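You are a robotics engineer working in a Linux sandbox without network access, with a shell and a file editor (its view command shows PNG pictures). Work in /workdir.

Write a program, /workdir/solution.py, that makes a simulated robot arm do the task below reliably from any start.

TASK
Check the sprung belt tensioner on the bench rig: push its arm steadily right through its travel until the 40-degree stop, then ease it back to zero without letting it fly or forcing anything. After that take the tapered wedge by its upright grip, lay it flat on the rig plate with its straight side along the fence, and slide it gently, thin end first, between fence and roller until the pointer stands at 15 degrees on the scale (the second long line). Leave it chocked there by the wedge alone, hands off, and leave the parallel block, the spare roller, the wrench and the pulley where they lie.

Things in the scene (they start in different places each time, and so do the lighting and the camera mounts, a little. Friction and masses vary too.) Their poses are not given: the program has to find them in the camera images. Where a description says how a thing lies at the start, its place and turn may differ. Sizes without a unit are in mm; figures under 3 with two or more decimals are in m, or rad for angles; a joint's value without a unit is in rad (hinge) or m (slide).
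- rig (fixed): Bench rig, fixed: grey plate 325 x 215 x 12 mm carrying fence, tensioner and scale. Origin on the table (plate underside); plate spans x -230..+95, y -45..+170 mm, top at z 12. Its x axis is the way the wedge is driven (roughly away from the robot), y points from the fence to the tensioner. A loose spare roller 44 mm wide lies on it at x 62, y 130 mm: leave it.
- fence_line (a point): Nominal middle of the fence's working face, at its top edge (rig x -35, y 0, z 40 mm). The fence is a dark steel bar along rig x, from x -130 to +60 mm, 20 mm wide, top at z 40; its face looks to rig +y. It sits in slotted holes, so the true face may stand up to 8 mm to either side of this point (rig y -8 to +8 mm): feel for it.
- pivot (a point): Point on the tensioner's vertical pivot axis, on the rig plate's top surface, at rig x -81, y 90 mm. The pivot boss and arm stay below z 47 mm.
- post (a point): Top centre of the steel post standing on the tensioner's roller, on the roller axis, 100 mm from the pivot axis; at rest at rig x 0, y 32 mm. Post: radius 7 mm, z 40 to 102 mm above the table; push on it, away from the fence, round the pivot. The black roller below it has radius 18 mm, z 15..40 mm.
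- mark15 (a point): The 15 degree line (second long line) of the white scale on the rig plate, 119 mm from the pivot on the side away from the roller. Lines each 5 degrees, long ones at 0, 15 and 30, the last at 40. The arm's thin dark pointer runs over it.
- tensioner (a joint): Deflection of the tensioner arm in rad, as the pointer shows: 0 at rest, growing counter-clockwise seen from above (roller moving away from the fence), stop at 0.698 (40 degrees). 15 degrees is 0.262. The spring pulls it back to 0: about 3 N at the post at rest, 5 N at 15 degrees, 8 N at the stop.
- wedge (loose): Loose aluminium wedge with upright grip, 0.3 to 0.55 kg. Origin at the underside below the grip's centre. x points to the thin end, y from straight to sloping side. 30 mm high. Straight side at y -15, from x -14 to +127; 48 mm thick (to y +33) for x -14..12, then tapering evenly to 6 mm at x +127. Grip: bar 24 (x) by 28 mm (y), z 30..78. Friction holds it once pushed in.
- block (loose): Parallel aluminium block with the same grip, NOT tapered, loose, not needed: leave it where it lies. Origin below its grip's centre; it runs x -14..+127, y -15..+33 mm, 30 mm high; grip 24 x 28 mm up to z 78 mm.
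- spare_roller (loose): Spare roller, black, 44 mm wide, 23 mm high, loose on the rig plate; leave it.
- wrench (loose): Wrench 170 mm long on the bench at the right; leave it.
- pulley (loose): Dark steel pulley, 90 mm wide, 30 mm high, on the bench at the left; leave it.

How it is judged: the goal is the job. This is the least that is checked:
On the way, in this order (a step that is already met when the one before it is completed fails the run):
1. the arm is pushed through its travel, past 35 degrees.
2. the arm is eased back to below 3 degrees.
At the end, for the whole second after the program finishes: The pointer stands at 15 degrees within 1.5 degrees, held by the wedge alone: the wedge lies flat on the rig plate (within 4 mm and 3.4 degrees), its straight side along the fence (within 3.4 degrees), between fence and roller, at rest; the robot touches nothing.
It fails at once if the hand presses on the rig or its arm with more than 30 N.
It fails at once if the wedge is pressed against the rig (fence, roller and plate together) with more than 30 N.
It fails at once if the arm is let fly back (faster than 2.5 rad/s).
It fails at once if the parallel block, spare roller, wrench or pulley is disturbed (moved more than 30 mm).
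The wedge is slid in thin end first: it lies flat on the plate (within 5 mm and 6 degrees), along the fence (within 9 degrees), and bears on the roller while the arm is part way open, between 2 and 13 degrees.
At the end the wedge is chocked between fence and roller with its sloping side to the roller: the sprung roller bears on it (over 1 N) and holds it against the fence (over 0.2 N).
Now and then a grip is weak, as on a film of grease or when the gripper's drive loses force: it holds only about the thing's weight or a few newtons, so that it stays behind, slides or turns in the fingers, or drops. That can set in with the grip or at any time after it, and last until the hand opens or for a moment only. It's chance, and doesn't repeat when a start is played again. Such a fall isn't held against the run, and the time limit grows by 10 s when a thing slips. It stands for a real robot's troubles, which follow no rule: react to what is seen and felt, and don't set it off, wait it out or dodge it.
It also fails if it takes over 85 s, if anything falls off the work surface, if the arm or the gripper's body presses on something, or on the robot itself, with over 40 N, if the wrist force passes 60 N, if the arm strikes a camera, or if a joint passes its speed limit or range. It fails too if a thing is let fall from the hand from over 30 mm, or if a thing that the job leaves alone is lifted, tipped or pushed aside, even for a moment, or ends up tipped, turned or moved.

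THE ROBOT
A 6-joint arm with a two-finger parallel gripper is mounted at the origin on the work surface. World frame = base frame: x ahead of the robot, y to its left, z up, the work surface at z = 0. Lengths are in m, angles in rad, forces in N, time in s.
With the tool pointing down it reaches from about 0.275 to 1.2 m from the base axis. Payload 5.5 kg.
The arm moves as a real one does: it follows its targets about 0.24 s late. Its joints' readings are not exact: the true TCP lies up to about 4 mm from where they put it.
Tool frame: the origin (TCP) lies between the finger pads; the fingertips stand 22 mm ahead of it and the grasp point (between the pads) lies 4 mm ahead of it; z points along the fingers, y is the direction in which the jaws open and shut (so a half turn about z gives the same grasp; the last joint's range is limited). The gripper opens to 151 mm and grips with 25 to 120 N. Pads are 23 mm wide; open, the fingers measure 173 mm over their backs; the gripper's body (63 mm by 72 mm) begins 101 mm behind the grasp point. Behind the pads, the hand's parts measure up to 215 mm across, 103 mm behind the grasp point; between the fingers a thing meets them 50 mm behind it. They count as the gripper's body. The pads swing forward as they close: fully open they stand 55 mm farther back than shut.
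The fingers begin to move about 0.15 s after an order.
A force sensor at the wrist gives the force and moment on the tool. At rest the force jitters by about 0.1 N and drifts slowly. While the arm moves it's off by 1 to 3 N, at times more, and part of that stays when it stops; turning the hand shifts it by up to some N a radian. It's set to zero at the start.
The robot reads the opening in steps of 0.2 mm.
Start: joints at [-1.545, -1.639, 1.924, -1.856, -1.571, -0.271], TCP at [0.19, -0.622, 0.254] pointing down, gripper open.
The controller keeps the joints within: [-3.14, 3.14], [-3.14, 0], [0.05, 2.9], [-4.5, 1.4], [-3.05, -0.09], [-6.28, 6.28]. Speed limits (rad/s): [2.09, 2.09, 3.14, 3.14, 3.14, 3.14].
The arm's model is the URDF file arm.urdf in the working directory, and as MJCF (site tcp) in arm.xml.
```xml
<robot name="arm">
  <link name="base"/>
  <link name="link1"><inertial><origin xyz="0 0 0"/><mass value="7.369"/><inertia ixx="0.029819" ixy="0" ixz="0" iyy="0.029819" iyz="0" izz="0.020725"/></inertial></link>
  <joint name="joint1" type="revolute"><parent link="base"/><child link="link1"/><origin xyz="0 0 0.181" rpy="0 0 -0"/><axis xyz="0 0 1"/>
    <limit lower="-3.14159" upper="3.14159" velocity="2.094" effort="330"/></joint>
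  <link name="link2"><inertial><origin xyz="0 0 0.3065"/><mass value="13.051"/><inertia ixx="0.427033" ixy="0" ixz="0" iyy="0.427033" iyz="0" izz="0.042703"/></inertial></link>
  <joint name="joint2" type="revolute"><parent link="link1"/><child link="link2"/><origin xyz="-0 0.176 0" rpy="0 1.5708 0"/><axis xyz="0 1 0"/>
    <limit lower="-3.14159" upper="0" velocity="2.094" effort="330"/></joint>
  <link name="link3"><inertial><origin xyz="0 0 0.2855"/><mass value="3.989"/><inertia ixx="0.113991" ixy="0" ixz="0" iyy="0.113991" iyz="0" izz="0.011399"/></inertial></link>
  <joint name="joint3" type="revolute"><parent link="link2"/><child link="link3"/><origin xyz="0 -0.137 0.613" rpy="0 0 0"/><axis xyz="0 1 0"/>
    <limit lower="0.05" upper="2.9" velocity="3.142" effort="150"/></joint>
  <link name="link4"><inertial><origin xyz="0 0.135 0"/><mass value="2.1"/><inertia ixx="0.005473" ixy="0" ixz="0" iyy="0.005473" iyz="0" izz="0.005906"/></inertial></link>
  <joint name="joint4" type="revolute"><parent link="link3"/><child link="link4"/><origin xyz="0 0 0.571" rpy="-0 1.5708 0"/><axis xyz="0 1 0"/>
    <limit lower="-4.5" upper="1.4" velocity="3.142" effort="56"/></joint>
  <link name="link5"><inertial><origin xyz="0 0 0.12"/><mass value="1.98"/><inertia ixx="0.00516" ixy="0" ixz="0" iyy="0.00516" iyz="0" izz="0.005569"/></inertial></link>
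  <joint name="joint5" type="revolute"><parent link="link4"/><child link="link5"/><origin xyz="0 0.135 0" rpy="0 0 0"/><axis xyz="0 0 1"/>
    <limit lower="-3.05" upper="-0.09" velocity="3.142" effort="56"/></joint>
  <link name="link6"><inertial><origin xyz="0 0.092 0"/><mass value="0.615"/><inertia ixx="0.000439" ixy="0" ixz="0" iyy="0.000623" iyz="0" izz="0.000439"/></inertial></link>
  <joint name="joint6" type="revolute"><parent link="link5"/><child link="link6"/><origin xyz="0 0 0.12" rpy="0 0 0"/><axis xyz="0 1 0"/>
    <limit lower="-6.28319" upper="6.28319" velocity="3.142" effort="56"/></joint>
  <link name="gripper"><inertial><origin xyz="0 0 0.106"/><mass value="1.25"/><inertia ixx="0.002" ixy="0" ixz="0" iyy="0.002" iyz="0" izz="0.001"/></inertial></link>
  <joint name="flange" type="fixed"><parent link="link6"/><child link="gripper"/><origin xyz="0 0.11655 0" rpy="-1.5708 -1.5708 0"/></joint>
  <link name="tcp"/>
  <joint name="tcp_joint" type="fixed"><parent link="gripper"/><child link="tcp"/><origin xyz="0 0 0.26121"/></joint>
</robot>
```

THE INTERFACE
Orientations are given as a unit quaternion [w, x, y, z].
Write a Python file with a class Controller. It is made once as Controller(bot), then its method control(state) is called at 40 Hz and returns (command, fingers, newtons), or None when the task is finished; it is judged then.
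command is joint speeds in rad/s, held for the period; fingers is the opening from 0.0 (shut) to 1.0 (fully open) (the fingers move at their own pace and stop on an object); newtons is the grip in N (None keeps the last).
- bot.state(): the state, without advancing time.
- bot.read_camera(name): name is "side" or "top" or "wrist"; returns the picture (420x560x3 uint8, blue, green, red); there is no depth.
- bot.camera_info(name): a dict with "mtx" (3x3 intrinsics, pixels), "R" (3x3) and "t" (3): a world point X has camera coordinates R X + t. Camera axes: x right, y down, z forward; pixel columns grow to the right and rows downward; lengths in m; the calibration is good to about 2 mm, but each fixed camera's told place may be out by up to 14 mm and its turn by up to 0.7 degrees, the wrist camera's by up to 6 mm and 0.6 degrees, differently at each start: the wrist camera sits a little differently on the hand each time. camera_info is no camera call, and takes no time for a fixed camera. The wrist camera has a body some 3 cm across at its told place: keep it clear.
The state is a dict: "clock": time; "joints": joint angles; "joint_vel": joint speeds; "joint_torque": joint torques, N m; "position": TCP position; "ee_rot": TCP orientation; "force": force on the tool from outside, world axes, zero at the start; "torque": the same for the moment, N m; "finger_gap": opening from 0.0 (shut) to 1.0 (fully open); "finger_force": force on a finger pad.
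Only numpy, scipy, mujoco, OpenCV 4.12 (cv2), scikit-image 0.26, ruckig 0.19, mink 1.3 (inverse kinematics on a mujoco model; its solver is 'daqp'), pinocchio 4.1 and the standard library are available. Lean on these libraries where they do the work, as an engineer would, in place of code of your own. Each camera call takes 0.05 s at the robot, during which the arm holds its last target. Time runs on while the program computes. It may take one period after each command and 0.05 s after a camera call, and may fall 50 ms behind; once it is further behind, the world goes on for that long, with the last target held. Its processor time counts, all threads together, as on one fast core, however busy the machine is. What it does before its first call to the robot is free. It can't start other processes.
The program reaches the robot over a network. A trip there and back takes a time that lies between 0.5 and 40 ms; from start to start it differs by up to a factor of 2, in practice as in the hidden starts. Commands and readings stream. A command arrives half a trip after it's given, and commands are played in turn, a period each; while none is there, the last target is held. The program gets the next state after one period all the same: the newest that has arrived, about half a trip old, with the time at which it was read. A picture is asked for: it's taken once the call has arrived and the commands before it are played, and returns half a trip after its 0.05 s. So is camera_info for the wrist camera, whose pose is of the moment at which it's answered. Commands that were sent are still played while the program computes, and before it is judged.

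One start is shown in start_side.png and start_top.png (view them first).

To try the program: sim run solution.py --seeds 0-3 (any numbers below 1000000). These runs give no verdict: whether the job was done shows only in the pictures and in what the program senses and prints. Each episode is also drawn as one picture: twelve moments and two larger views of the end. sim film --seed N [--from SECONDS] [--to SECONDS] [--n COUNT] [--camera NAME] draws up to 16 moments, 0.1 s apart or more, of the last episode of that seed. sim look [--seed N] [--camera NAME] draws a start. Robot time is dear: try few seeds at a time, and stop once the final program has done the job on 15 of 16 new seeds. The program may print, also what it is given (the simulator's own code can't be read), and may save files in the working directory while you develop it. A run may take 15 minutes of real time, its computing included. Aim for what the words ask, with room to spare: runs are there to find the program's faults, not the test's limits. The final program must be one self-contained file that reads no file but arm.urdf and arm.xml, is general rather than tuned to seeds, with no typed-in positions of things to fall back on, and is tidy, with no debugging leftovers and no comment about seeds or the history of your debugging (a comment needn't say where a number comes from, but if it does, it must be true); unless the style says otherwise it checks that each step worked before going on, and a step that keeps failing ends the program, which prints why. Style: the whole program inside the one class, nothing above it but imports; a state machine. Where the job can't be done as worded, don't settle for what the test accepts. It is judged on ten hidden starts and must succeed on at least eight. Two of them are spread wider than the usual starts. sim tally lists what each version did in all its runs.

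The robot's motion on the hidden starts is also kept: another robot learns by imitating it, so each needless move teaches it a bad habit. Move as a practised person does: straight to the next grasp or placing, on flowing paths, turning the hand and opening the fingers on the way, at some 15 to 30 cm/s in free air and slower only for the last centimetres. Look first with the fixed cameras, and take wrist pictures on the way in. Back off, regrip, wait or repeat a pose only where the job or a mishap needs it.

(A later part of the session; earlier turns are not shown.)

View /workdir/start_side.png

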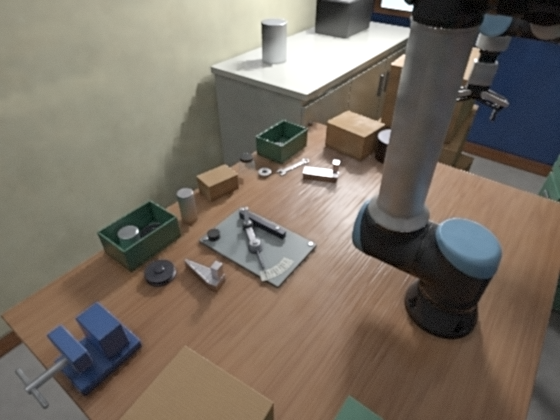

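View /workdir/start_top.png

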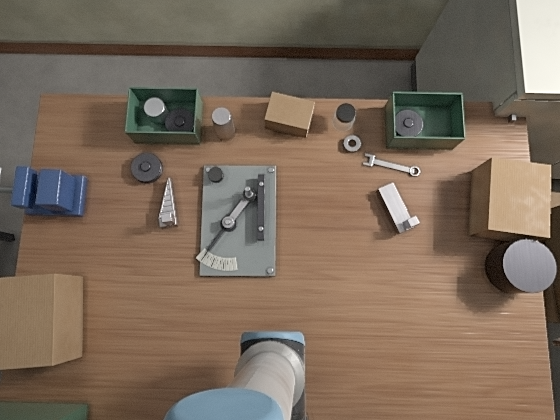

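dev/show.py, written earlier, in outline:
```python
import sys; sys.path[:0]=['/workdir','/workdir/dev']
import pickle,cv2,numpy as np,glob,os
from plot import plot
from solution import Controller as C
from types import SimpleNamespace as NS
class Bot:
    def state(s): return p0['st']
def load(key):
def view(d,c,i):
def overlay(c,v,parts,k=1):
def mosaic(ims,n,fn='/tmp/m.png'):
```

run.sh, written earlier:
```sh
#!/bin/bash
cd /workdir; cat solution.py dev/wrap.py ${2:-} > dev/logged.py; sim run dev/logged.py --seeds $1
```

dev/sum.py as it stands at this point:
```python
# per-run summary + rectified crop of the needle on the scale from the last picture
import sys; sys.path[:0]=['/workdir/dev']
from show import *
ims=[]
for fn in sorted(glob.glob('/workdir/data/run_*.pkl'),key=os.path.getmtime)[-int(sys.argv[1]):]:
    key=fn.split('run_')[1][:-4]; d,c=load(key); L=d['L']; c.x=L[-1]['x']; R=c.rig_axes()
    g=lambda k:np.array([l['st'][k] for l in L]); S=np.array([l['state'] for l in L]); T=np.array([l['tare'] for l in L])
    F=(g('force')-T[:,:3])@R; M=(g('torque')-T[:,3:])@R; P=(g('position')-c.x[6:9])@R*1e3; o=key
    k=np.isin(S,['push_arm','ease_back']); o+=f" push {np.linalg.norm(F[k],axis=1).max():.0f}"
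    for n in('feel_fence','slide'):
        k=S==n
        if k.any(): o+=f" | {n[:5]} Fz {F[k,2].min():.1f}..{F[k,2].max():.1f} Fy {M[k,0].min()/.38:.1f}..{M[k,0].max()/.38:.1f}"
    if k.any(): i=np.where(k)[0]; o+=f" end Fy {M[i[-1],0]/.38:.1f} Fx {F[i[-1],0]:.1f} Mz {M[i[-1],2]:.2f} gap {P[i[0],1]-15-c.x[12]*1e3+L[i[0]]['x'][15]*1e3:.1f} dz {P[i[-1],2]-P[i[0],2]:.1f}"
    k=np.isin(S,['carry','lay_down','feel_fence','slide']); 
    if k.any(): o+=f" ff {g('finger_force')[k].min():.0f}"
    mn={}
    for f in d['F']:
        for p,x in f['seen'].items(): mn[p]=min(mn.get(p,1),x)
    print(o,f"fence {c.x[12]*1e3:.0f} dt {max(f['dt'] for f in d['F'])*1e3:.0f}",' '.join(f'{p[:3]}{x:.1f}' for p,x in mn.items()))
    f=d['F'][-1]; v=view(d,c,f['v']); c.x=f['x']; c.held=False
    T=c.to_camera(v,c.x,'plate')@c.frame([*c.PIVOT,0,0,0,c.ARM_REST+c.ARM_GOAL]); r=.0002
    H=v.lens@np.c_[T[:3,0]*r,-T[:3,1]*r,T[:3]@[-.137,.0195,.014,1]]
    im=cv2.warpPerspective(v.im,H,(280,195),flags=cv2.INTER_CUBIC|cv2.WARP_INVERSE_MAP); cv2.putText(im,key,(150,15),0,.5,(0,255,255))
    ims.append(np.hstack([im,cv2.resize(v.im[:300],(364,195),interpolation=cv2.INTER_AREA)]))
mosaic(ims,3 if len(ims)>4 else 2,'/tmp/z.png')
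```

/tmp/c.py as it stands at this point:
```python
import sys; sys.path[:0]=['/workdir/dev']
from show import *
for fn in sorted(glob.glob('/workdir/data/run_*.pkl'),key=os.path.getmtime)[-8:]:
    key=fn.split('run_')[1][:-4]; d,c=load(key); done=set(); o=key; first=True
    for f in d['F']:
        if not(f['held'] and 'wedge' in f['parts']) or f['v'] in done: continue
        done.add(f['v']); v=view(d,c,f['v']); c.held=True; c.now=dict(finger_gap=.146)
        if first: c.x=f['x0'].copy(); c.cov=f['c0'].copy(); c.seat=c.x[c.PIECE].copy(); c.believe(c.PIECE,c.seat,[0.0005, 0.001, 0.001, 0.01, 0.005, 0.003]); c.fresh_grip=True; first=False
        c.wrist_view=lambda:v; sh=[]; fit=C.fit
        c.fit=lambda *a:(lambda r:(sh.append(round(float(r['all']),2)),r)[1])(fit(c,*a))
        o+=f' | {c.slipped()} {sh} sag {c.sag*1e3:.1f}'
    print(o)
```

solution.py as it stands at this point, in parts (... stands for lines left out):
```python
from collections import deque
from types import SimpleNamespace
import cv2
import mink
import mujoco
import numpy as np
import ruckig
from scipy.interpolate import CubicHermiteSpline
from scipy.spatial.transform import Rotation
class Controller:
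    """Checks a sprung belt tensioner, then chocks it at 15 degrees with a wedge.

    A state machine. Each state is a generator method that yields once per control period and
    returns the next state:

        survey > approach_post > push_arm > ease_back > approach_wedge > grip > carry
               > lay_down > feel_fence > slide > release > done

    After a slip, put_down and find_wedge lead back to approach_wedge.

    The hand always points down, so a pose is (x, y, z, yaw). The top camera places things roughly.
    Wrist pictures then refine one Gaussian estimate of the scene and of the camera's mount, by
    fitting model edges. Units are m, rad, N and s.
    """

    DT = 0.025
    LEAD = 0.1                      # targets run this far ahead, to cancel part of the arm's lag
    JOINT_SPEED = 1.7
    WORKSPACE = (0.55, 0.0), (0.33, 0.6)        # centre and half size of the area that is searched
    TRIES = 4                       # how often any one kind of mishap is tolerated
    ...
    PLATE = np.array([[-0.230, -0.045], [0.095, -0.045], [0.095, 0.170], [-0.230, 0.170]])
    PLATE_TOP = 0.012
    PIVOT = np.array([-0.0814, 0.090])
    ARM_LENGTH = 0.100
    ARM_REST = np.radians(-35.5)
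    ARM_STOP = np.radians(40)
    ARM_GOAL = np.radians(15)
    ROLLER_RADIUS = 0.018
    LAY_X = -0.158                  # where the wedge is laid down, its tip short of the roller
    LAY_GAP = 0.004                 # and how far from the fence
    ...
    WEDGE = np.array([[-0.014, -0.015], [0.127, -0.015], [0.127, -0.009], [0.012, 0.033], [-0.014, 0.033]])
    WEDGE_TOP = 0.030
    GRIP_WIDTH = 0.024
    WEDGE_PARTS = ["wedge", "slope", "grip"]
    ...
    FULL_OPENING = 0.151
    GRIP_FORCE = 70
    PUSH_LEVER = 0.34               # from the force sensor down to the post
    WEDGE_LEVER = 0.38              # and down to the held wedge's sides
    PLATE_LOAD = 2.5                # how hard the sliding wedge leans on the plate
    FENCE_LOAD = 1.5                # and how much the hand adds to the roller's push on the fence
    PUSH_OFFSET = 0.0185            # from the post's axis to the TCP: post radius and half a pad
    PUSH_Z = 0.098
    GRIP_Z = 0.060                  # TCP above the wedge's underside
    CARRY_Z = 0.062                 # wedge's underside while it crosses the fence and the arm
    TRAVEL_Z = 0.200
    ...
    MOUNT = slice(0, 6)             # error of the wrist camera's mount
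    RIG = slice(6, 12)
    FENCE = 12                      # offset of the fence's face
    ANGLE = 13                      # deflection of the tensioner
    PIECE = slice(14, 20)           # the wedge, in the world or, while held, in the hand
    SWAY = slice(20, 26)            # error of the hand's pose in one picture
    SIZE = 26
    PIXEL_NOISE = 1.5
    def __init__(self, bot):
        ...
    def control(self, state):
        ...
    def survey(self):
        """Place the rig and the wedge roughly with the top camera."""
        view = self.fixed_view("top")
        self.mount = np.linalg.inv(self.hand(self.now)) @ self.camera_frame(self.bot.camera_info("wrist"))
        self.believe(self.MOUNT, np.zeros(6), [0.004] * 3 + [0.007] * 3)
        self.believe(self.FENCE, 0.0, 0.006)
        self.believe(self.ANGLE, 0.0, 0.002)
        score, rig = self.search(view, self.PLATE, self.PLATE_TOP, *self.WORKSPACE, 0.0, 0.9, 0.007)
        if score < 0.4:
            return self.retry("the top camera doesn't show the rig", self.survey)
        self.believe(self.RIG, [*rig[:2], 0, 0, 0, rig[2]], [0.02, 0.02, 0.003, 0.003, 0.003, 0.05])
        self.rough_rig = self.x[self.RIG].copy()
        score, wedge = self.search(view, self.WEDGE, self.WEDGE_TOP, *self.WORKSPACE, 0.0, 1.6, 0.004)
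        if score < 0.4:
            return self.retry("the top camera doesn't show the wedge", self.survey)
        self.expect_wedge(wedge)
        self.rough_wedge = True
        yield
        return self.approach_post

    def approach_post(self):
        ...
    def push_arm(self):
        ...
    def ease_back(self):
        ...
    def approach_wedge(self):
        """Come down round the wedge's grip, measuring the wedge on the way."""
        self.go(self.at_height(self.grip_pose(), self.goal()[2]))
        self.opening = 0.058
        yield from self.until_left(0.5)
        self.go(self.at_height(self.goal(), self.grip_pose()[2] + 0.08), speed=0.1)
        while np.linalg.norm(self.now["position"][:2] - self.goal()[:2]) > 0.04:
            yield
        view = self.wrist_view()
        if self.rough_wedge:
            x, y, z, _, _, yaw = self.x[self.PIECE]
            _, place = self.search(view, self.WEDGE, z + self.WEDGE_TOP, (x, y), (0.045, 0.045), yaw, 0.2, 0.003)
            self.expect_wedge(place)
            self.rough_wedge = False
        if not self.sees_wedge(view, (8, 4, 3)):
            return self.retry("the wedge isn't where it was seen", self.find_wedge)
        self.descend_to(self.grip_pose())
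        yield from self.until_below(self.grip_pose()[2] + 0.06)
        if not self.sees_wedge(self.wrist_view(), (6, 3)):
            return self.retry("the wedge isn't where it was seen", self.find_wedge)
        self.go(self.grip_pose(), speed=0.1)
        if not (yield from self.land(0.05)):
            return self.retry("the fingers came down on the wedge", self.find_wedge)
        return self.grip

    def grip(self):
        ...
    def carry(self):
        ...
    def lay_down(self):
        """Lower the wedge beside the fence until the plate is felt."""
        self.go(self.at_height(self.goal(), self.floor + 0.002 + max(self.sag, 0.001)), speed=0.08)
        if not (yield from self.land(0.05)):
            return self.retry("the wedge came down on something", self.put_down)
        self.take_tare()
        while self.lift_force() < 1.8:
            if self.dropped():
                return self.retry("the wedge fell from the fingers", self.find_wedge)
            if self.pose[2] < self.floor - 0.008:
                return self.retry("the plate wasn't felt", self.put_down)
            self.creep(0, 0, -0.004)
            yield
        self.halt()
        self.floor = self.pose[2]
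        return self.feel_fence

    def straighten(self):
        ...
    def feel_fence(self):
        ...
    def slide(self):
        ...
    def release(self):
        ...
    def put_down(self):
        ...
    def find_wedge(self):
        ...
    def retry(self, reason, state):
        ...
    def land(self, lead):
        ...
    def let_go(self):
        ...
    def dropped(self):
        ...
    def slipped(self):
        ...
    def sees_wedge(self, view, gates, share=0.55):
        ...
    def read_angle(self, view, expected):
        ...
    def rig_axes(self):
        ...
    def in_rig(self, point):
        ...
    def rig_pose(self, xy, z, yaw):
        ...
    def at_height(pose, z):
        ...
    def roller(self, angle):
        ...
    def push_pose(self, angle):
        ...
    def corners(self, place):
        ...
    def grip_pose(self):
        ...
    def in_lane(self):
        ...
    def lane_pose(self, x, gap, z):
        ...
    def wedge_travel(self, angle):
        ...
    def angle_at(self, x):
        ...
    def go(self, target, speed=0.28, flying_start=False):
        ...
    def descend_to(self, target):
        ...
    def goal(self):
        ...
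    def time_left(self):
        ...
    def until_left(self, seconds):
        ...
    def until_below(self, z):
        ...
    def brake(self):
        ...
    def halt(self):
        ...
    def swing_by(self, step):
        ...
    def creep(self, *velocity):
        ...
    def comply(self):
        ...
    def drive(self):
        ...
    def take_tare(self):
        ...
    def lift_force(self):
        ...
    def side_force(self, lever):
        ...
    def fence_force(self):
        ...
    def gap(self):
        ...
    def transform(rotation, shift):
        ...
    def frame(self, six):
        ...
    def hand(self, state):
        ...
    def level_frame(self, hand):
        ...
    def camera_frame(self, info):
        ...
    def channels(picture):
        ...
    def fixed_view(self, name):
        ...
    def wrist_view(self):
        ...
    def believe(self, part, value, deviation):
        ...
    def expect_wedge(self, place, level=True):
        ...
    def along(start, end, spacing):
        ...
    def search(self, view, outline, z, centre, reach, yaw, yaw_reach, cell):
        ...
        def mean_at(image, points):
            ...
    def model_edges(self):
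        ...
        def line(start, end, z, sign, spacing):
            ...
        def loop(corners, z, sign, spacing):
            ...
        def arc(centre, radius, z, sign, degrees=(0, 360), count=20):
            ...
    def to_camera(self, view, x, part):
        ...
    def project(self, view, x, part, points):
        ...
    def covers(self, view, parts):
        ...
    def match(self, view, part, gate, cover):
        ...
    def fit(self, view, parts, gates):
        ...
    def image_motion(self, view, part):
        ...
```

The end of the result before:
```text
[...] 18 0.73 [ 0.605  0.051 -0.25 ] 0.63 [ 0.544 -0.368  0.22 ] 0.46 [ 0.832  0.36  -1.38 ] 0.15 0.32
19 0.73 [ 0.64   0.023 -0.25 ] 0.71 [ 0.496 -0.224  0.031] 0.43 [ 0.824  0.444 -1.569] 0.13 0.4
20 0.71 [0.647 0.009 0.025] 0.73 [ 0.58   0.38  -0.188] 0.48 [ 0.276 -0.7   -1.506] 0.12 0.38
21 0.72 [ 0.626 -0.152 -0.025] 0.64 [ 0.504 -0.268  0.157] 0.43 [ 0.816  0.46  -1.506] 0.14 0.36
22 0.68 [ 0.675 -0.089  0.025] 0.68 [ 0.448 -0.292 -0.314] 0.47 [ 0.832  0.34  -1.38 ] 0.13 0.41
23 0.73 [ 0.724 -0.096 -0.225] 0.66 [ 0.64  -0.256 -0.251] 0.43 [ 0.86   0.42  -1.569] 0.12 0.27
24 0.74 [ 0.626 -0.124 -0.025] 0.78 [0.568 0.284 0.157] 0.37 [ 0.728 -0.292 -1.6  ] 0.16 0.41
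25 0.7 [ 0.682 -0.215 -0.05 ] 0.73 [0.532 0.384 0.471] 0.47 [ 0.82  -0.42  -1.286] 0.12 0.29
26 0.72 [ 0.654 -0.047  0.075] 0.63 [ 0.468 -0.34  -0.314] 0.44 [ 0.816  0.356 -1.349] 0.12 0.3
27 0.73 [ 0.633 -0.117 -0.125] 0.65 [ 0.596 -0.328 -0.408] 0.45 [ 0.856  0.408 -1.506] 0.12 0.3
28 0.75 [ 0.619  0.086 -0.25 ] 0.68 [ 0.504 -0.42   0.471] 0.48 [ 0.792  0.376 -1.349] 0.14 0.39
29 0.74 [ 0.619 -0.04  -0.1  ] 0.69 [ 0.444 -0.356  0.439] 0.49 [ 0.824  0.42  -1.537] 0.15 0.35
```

```bash
cd /workdir; sed -i 's/\*self.WORKSPACE, 0.0, 1.6, 0.004/*self.WORKSPACE, 0.0, 1.2, 0.004/; s/\*self.WORKSPACE, 0.0, 0.9, 0.007/*self.WORKSPACE, 0.0, 0.8, 0.007/' solution.py
cat > dev/fault.py <<'E'

_Logged=Controller
class Controller(_Logged):
    def __init__(s,bot):
        super().__init__(bot); s.left=None; s.n=0
        for i,name in enumerate(open('/workdir/dev/faults.txt').read().split()):
            try: os.close(os.open(f'/workdir/data/lock_{i}',os.O_CREAT|os.O_EXCL)); s.fault=name; break
            except FileExistsError: pass
        print('fault',s.fault)
    def control(s,st):
        r=super().control(st)
        if r is None: return r
        name=s.state.__name__; p=s.in_rig(s.pose)
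        if s.left is None:
            if name=='carry': s.n+=1
            side=abs(p[1]-.02); f=s.fault
            if f=='stay' and name=='carry': s.left,s.w=16,.028
            if f=='half' and name=='carry': s.left,s.w=7,.027
            if f=='table' and name=='carry' and s.n>32: s.left,s.w=10,.034
            if f=='slip' and name=='carry' and s.n>32: s.left,s.w=4,.0255
            if f=='edge' and name=='carry' and (0.0<p[1]<.19 or -.07<p[1]<0): s.left,s.w=10,.034
            if f=='rig' and name=='carry' and side<.09: s.left,s.w=10,.034
            if f=='lane' and name=='lay_down': s.left,s.w=10,.034
            if f=='slide' and name=='slide' and p[0]<0 and p[0]>-.09: s.left,s.w=15,.036
            if f=='short' and name=='slide': s.ARM_GOAL=np.radians(13)
            if f=='short' and name=='release': s.ARM_GOAL=np.radians(15); s.left=0
            if s.left: print('inject at',round(st['clock'],2))
        if s.left:
            s.left-=1; return r[0],max(r[1],s.w/.151),r[2]
        return r
E
cat > dev/frun.sh <<'E'
#!/bin/bash
cd /workdir; rm -f data/lock_*; s=$1; shift; echo "$@" > dev/faults.txt; dev/run.sh $s dev/fault.py
E
chmod +x dev/frun.sh; dev/frun.sh 13-20 stay half table slip edge lane slide short
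```

```text
seed 13: ran (30.47 s, 0.33 s of it while the program computed)
  peaks (forces smoothed over 0.04 s; joint_speed as a share of its limit): {'wrist_N': 11.68, 'joint_speed': 0.46}
  printed:
    fault stay
    inject at 14.41
    At 14.9 s the wedge slipped in the fingers; trying again.
    Done: the wedge holds the pointer at 14.5 degrees.
    log 0.696_0.023
seed 14: ran (22.31 s, 0.97 s of it while the program computed)
  peaks (forces smoothed over 0.04 s; joint_speed as a share of its limit): {'wrist_N': 13.44, 'joint_speed': 0.26}
  printed:
    fault table
    inject at 14.78
    At 15.3 s the wedge fell from the fingers; trying again.
    At 17.2 s no upright wedge is to be seen; trying again.
    At 18.1 s no upright wedge is to be seen; trying again.
    At 18.9 s no upright wedge is to be seen; trying again.
    At 19.8 s no upright wedge is to be seen; trying again.
    Giving up: no upright wedge is to be seen.
    log 0.640_-0.047
seed 15: ran (22.02 s, 0.84 s of it while the program computed)
  peaks (forces smoothed over 0.04 s; joint_speed as a share of its limit): {'wrist_N': 12.35, 'joint_speed': 0.54}
  printed:
    fault slip
    inject at 14.74
    At 15.1 s the wedge fell from the fingers; trying again.
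    At 16.9 s no upright wedge is to be seen; trying again.
    At 17.8 s no upright wedge is to be seen; trying again.
    At 18.7 s no upright wedge is to be seen; trying again.
    At 19.6 s no upright wedge is to be seen; trying again.
    Giving up: no upright wedge is to be seen.
    log 0.584_0.023
seed 16: ran (31.19 s, 0.15 s of it while the program computed)
  peaks (forces smoothed over 0.04 s; joint_speed as a share of its limit): {'wrist_N': 13.19, 'joint_speed': 0.39}
  printed:
    fault half
    inject at 14.17
    At 14.6 s the wedge slipped in the fingers; trying again.
    Done: the wedge holds the pointer at 14.7 degrees.
    log 0.584_-0.019
seed 17: ran (21.81 s, 0.85 s of it while the program computed)
  peaks (forces smoothed over 0.04 s; joint_speed as a share of its limit): {'wrist_N': 12.86, 'joint_speed': 0.53}
  printed:
    fault edge
    inject at 14.62
    At 15.6 s the wedge slipped in the fingers; trying again.
    At 16.7 s no upright wedge is to be seen; trying again.
    At 17.6 s no upright wedge is to be seen; trying again.
    At 18.5 s no upright wedge is to be seen; trying again.
    At 19.4 s no upright wedge is to be seen; trying again.
    Giving up: no upright wedge is to be seen.
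    log 0.591_-0.138
seed 18: stopped at 18.01 s: the force at the wrist passed 60 N (18.01 s, 0.11 s of it while the program computed)
  peaks (forces smoothed over 0.04 s; joint_speed as a share of its limit): {'wrist_N': 63.22, 'joint_speed': 0.4}
  printed:
    fault lane
    inject at 17.42
    At 17.9 s the wedge came down on something; trying again.
seed 19: ran (33.79 s, 0.17 s of it while the program computed)
  peaks (forces smoothed over 0.04 s; joint_speed as a share of its limit): {'wrist_N': 14.4, 'joint_speed': 0.47}
  printed:
    fault slide
    At 19.8 s the fence wasn't felt; trying again.
    inject at 25.53
    At 25.7 s the wedge slipped in the fingers; trying again.
    Done: the wedge holds the pointer at 14.9 degrees.
    log 0.647_0.037
seed 20: ran (28.95 s, 0.11 s of it while the program computed)
  peaks (forces smoothed over 0.04 s; joint_speed as a share of its limit): {'wrist_N': 14.45, 'joint_speed': 0.27}
  printed:
    fault short
    At 23.2 s the pointer doesn't stand at 15 degrees; trying again.
    Done: the wedge holds the pointer at 14.7 degrees.
    log 0.626_-0.005
seed 13 drawn, picture: /workdir/pics/film_24_13.png
seed 14 drawn, picture: /workdir/pics/film_24_14.png
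seed 15 drawn, picture: /workdir/pics/film_24_15.png
seed 16 drawn, picture: /workdir/pics/film_24_16.png
seed 17 drawn, picture: /workdir/pics/film_24_17.png
seed 18 drawn, picture: /workdir/pics/film_24_18.png
seed 19 drawn, picture: /workdir/pics/film_24_19.png
seed 20 drawn, picture: /workdir/pics/film_24_20.png
8 run
```

```bash
cd /workdir; python3 - <<'E'
import sys; sys.path[:0]=['/workdir/dev']
from show import *
ims=[]
for k in ('0.640_','0.584_0','0.591_'):
    d,c=load(k); V=[v for v in d['V'] if v['state'] in('carry','find_wedge','put_down')][1:5]
    for v in V: im=v['im'].copy(); cv2.putText(im,f"{k} {v['t']:.1f} {v['state']}",(5,410),0,.6,(255,255,255),2); ims.append(im)
mosaic(ims,4,'/tmp/z.png')
E
python3 dev/show.py 0.647_ 15 28 | cut -c1-14,100-; sim film --seed 18 --from 17.2 --to 18.1 --n 8 --camera wrist;  sim film --seed 14 --from 14.7 --to 15.8 --n 12 --camera wrist
```

View /tmp/z.png

View /tmp/p.png

```text
  3.1 approach] fence 0.0 ang 0.00 w[ 512.  -216.     0.     0.     0.    31.6] fing1.00 all1.00
  3.1 approach-214.5] fence 0.0 ang 0.00 w[ 512.  -216.     2.7    0.     0.    31.6] plat1.00 all1.00
  3.8 approach-218.7] fence 0.4 ang -0.03 w[ 512.  -216.     1.8    0.     0.    31.6] plat0.96 scal1.00 fenc1.00 arm0.95 all0.97
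 10.8 ease_bac-219.2] fence 0.5 ang -0.18 w[ 510.  -230.8    2.1    0.     0.    31.6] plat1.00 scal1.00 arm0.83 all0.92
 12.2 approach-219. ] fence 0.5 ang -0.18 w[ 500.  -231.7    2.2    0.    -0.2   25.5] wedg0.85 slop1.00 grip0.79 all0.88
 12.7 approach-219.2] fence 0.5 ang -0.19 w[ 499.8 -230.9    2.3   -0.    -0.5   21.3] wedg1.00 slop1.00 grip1.00 all1.00
 14.3 carry   -215.6] fence 0.5 ang -0.19 w[  0.1   0.1 -60.6   0.2   0.2  -2.1] wedg1.00 slop1.00 grip1.00 all1.00
 14.3 carry   -214.9] fence 0.5 ang -0.19 w[  0.1   0.1 -60.5   0.1   0.   -0.9] wedg1.00 slop1.00 grip1.00 all1.00
 15.2 carry   -213.9] fence 0.5 ang -0.19 w[  0.2   0.1 -60.5   1.6   1.   -1.6] wedg1.00 slop1.00 grip0.83 all1.00
 15.9 carry   -214.5] fence 0.5 ang -0.19 w[  0.5  -0.3 -60.6  -0.7   3.6  -1.1] wedg0.91 slop1.00 grip1.00 all0.96
 20.9 approach-215. ] fence 0.5 ang -0.19 w[ 494.7   74.1   15.     0.    -0.6 -217.4] wedg1.00 slop1.00 grip0.88 all0.96
 21.4 approach-215. ] fence 0.5 ang -0.19 w[ 494.8   74.3   15.2   -0.1   -0.9 -217.8] wedg1.00 slop1.00 grip0.88 all0.96
 26.7 approach-215. ] fence 0.5 ang -0.18 w[ 561.2   55.9   15.1    0.1   -0.6 -215.5] wedg1.00 slop0.96 grip0.92 all0.96
 27.1 approach-215.1] fence 0.5 ang -0.18 w[ 561.2   56.    15.2    0.1   -0.9 -215.4] wedg1.00 slop0.96 grip0.92 all0.96
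 30.1 slide   -214.2] fence 0.5 ang 9.91 w[  0.   -0.  -60.3   0.    0.    0. ] plat1.00 scal1.00 arm0.91 all0.96
 30.6 slide   -214.1] fence 0.5 ang 13.19 w[  0.   -0.  -60.3   0.    0.    0. ] plat1.00 scal1.00 arm0.93 all0.96
 32.4 release -213.9] fence 0.5 ang 14.93 w[ 613.2   44.1   14.9    0.     0.  -215.1] plat0.97 scal1.00 arm0.94 all0.96
 32.4 release -213.9] fence 0.5 ang 14.93 w[ 613.8   44.    15.1    0.1   -0.7 -213.9] wedg1.00 slop1.00 grip0.96 all0.99
picture: /workdir/pics/part_0_18.png
picture: /workdir/pics/part_1_14.png
```

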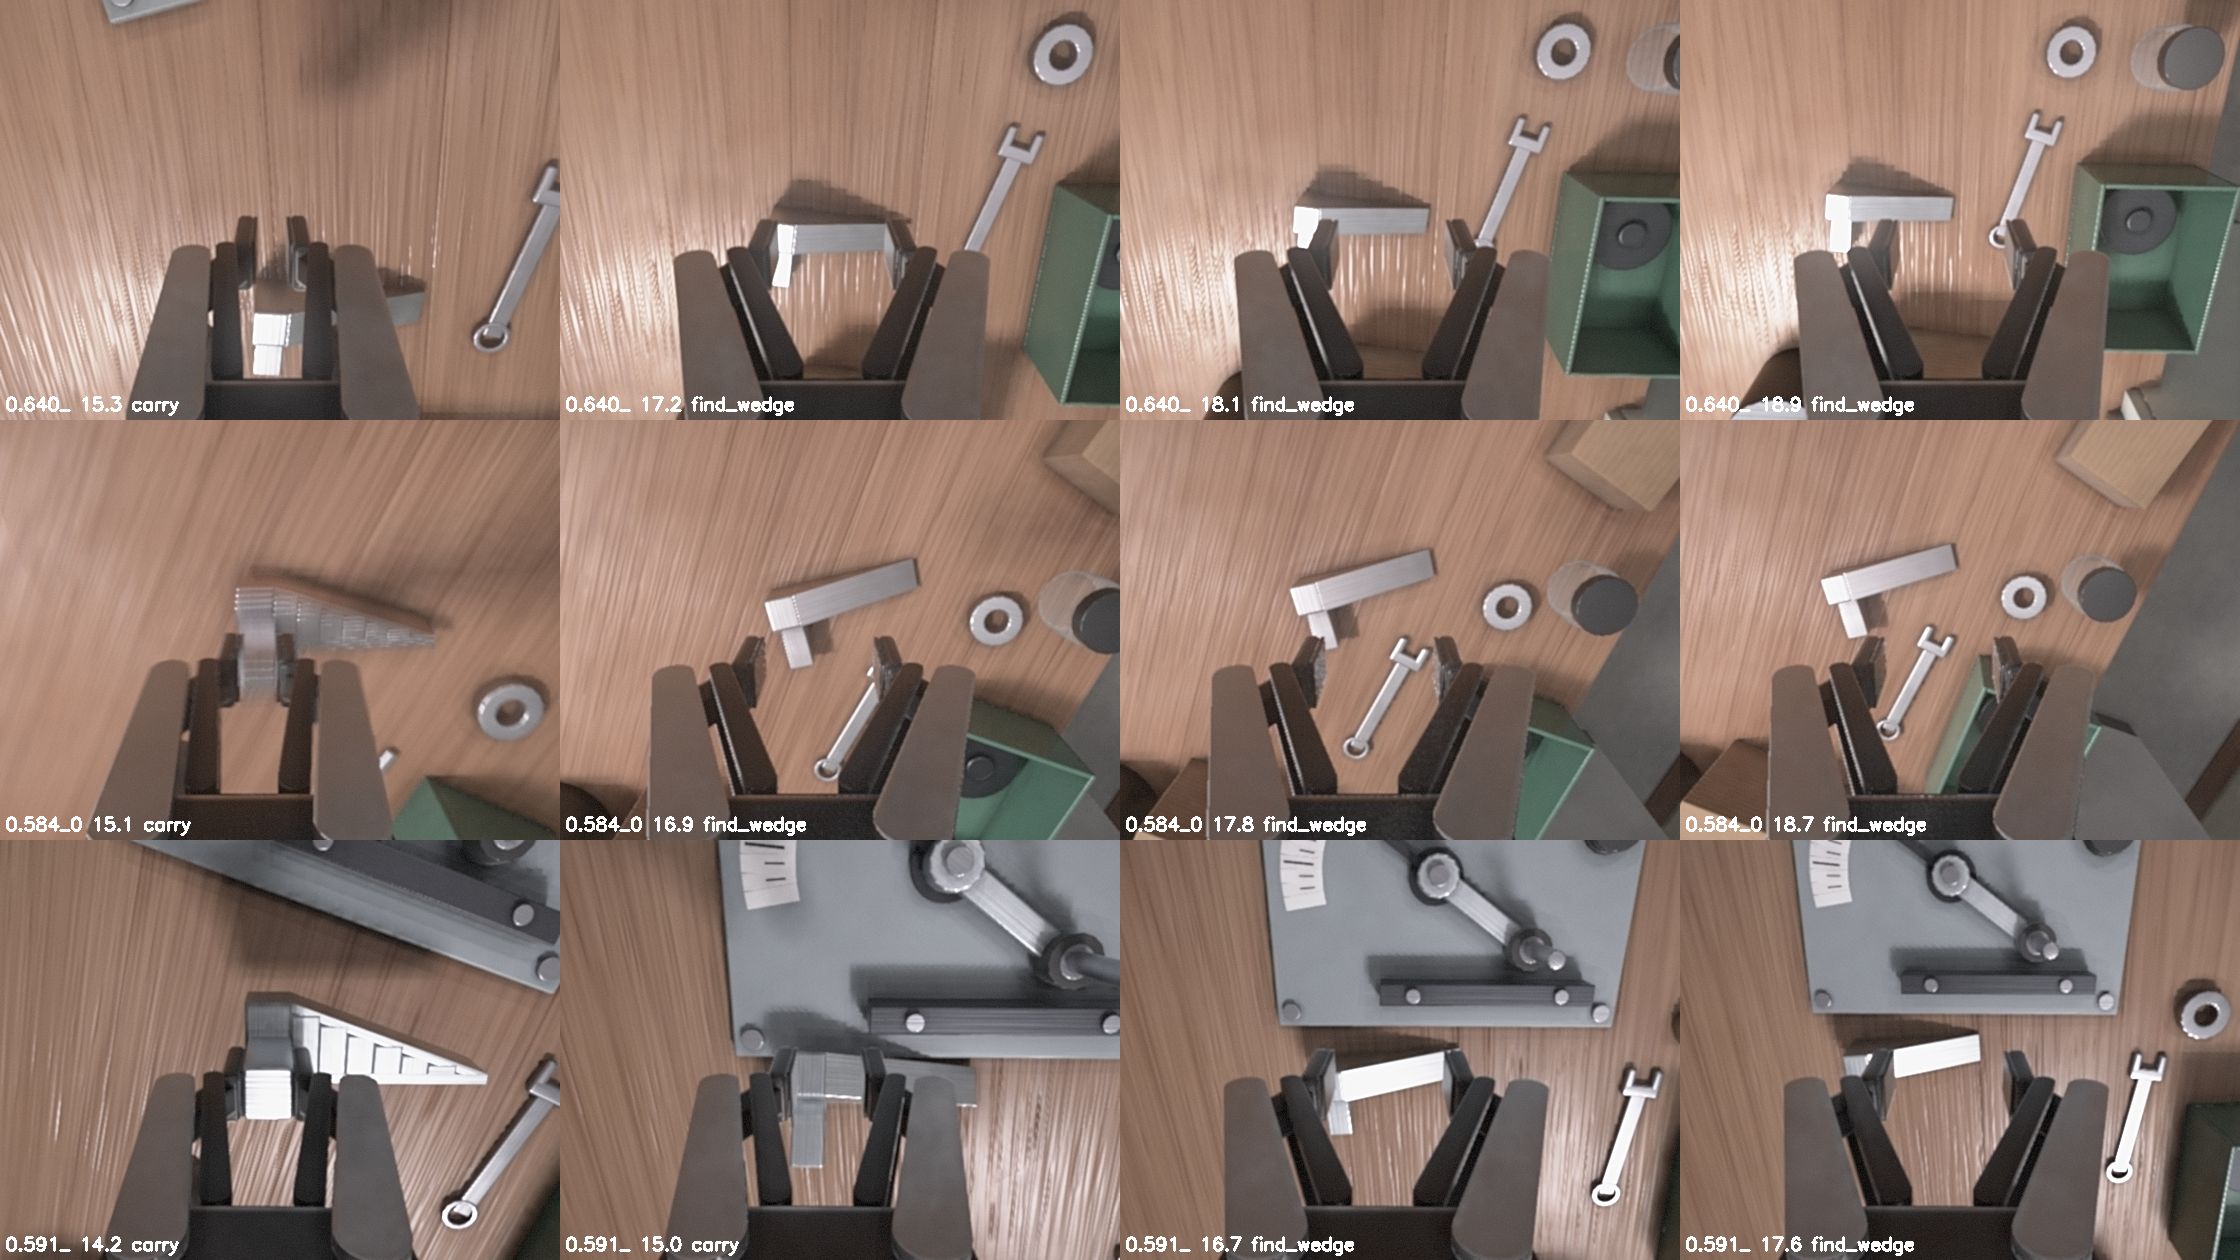

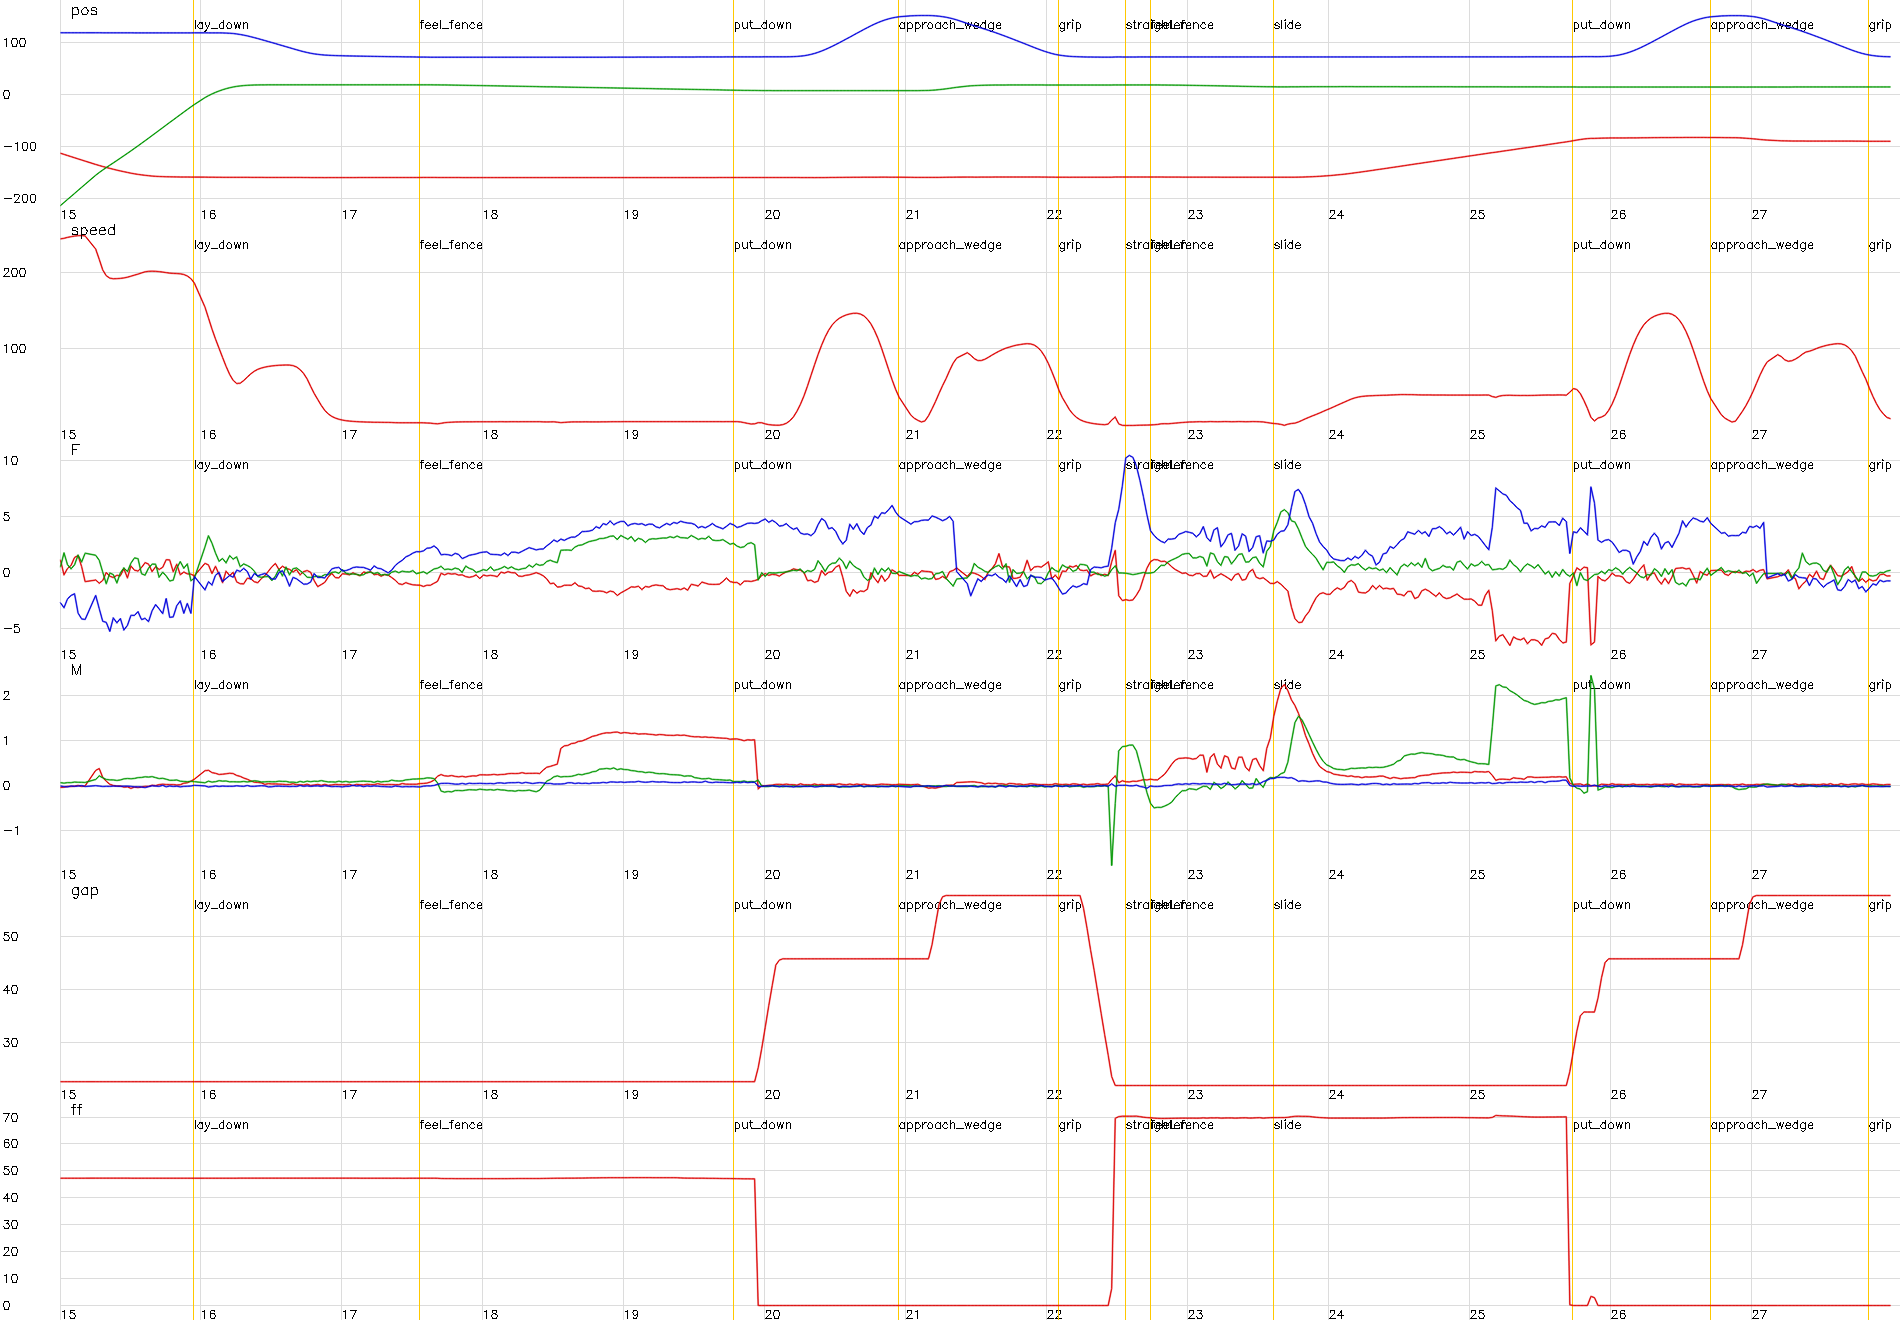

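View /workdir/pics/part_0_18.png

```bash
cd /workdir; python3 - <<'E'
import pickle,glob,numpy as np
for f in sorted(glob.glob('data/run_*')):
    L=pickle.load(open(f,'rb'))['L']; a=[(l['st']['finger_force'],l['st']['finger_gap']*151) for l in L if l['state'] in('carry','lay_down','feel_fence','slide')]
    print(f[9:-4],np.percentile(a,[5,50,95],axis=0).round(1).T.tolist())
E
cat solution.py | sed -n 1,135p
```

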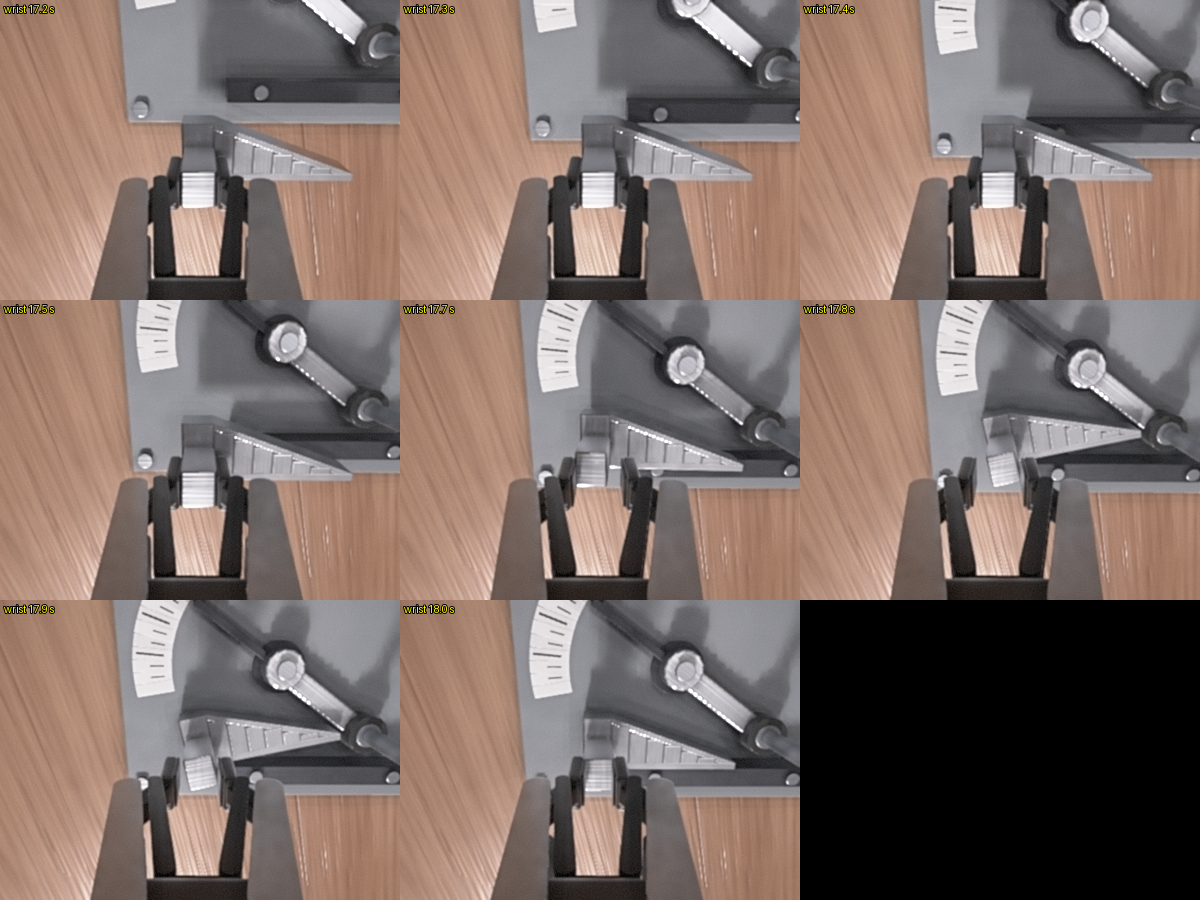

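```text
0.500_0.056 [[70.1, 70.5, 71.0], [22.0, 22.0, 22.0]]
0.578_-0.070 [[80.2, 81.1, 81.6], [21.8, 21.8, 21.8]]
0.584_-0.019 [[70.0, 70.3, 70.9], [22.0, 22.0, 22.0]]
0.584_0.023 [[0.0, 70.2, 71.4], [22.0, 22.0, 25.2]]
0.591_-0.138 [[0.0, 70.1, 71.2], [0.0, 22.0, 34.0]]
0.596_-0.052 [[69.9, 70.2, 71.0], [22.0, 22.0, 22.0]]
0.602_-0.016 [[70.2, 70.6, 71.0], [22.0, 22.0, 22.0]]
0.608_-0.076 [[70.3, 70.7, 71.1], [22.0, 22.0, 22.0]]
0.608_0.104 [[70.0, 70.0, 71.0], [22.0, 22.0, 22.0]]
0.626_-0.005 [[70.1, 70.6, 71.2], [22.0, 22.0, 22.0]]
0.626_0.098 [[70.3, 70.5, 71.4], [22.0, 22.0, 22.0]]
0.632_-0.004 [[70.1, 70.4, 70.9], [22.0, 22.0, 22.0]]
0.638_-0.112 [[70.3, 70.7, 71.1], [22.0, 22.0, 22.0]]
0.640_-0.047 [[0.0, 70.2, 76.3], [21.8, 22.0, 34.0]]
0.647_0.037 [[47.2, 47.6, 70.5], [22.0, 22.7, 22.7]]
0.668_-0.064 [[70.1, 70.4, 71.2], [22.0, 22.0, 22.0]]
0.680_-0.154 [[70.0, 70.4, 71.0], [22.0, 22.0, 22.0]]
0.686_-0.100 [[70.0, 70.5, 70.9], [22.0, 22.0, 22.0]]
0.686_0.002 [[70.1, 70.5, 71.0], [22.0, 22.0, 22.0]]
0.696_0.023 [[70.1, 70.4, 70.9], [22.0, 22.0, 22.0]]
from collections import deque
from types import SimpleNamespace

import cv2
import mink
import mujoco
import numpy as np
import ruckig
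from scipy.interpolate import CubicHermiteSpline
from scipy.spatial.transform import Rotation


class Controller:
    """Checks a sprung belt tensioner, then chocks it at 15 degrees with a wedge.

    A state machine. Each state is a generator method that yields once per control period and
    returns the next state:

        survey > approach_post > push_arm > ease_back > approach_wedge > grip > carry
               > lay_down > feel_fence > slide > release > done

    After a slip, put_down and find_wedge lead back to approach_wedge.

    The hand always points down, so a pose is (x, y, z, yaw). The top camera places things roughly.
    Wrist pictures then refine one Gaussian estimate of the scene and of the camera's mount, by
    fitting model edges. Units are m, rad, N and s.
    """

    DT = 0.025
    LEAD = 0.1                      # targets run this far ahead, to cancel part of the arm's lag
    JOINT_SPEED = 1.7
    WORKSPACE = (0.55, 0.0), (0.33, 0.6)        # centre and half size of the area that is searched
    TRIES = 4                       # how often any one kind of mishap is tolerated

    # Rig, in its own frame.
    PLATE = np.array([[-0.230, -0.045], [0.095, -0.045], [0.095, 0.170], [-0.230, 0.170]])
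    PLATE_TOP = 0.012
    PIVOT = np.array([-0.0814, 0.090])
    ARM_LENGTH = 0.100
    ARM_REST = np.radians(-35.5)
    ARM_STOP = np.radians(40)
    ARM_GOAL = np.radians(15)
    ROLLER_RADIUS = 0.018
    LAY_X = -0.158                  # where the wedge is laid down, its tip short of the roller
    LAY_GAP = 0.004                 # and how far from the fence

    # Wedge, in its own frame.
    WEDGE = np.array([[-0.014, -0.015], [0.127, -0.015], [0.127, -0.009], [0.012, 0.033], [-0.014, 0.033]])
    WEDGE_TOP = 0.030
    GRIP_WIDTH = 0.024
    WEDGE_PARTS = ["wedge", "slope", "grip"]

    # Hand.
    FULL_OPENING = 0.151
    GRIP_FORCE = 70
    PUSH_LEVER = 0.34               # from the force sensor down to the post
    WEDGE_LEVER = 0.38              # and down to the held wedge's sides
    PLATE_LOAD = 2.5                # how hard the sliding wedge leans on the plate
    FENCE_LOAD = 1.5                # and how much the hand adds to the roller's push on the fence
    PUSH_OFFSET = 0.0185            # from the post's axis to the TCP: post radius and half a pad
    PUSH_Z = 0.098
    GRIP_Z = 0.060                  # TCP above the wedge's underside
    CARRY_Z = 0.062                 # wedge's underside while it crosses the fence and the arm
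    TRAVEL_Z = 0.200

    # Layout of the estimate. A six-vector is a shift followed by a rotation vector.
    MOUNT = slice(0, 6)             # error of the wrist camera's mount
    RIG = slice(6, 12)
    FENCE = 12                      # offset of the fence's face
    ANGLE = 13                      # deflection of the tensioner
    PIECE = slice(14, 20)           # the wedge, in the world or, while held, in the hand
    SWAY = slice(20, 26)            # error of the hand's pose in one picture
    SIZE = 26
    PIXEL_NOISE = 1.5

    def __init__(self, bot):
        cv2.setNumThreads(1)
        self.bot = bot
        model = mujoco.MjModel.from_xml_path("arm.xml")
        self.arm = mink.Configuration(model)
        self.task = mink.FrameTask("tcp", "site", position_cost=1.0, orientation_cost=1.0)
        speeds = {model.joint(i).name: self.JOINT_SPEED for i in range(model.njnt)}
        self.limits = [mink.ConfigurationLimit(model), mink.VelocityLimit(model, speeds)]
        self.edges = self.model_edges()
        self.x = np.zeros(self.SIZE)
        self.cov = np.eye(self.SIZE)
        self.held = self.tips_seen = False
        self.strokes = []
        self.opening = 0.0
        self.velocity = np.zeros(6)
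        self.wrenches = deque(maxlen=8)
        self.tare = np.zeros(6)
        self.searches = 0
        self.mishaps = {}

        self.now = bot.state()
        self.arm.update(np.array(self.now["joints"]))
        hand = self.hand(self.now)
        self.pose = np.r_[hand[:3, 3], np.arctan2(hand[1, 0], hand[0, 0]), 0, 0]
        self.last_pose = self.pose.copy()
        self.state = self.survey
        self.running = self.state()

    def control(self, state):
        self.now = state
        self.wrenches.append(np.r_[state["force"], state["torque"]])
        while True:
            try:
                next(self.running)
                return self.drive(), self.opening / self.FULL_OPENING, self.GRIP_FORCE
            except StopIteration as finished:
                self.state = finished.value
                if self.state is None:
                    return None
                self.running = self.state()

    # ------------------------------------------------------------------ states

    def survey(self):
        """Place the rig and the wedge roughly with the top camera."""
        view = self.fixed_view("top")
        self.mount = np.linalg.inv(self.hand(self.now)) @ self.camera_frame(self.bot.camera_info("wrist"))
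        self.believe(self.MOUNT, np.zeros(6), [0.004] * 3 + [0.007] * 3)
        self.believe(self.FENCE, 0.0, 0.006)
        self.believe(self.ANGLE, 0.0, 0.002)
        score, rig = self.search(view, self.PLATE, self.PLATE_TOP, *self.WORKSPACE, 0.0, 0.8, 0.007)
        if score < 0.4:
            return self.retry("the top camera doesn't show the rig", self.survey)
        self.believe(self.RIG, [*rig[:2], 0, 0, 0, rig[2]], [0.02, 0.02, 0.003, 0.003, 0.003, 0.05])
        self.rough_rig = self.x[self.RIG].copy()
        score, wedge = self.search(view, self.WEDGE, self.WEDGE_TOP, *self.WORKSPACE, 0.0, 1.2, 0.004)
        if score < 0.4:
            return self.retry("the top camera doesn't show the wedge", self.survey)
        self.expect_wedge(wedge)
        self.rough_wedge = True
```

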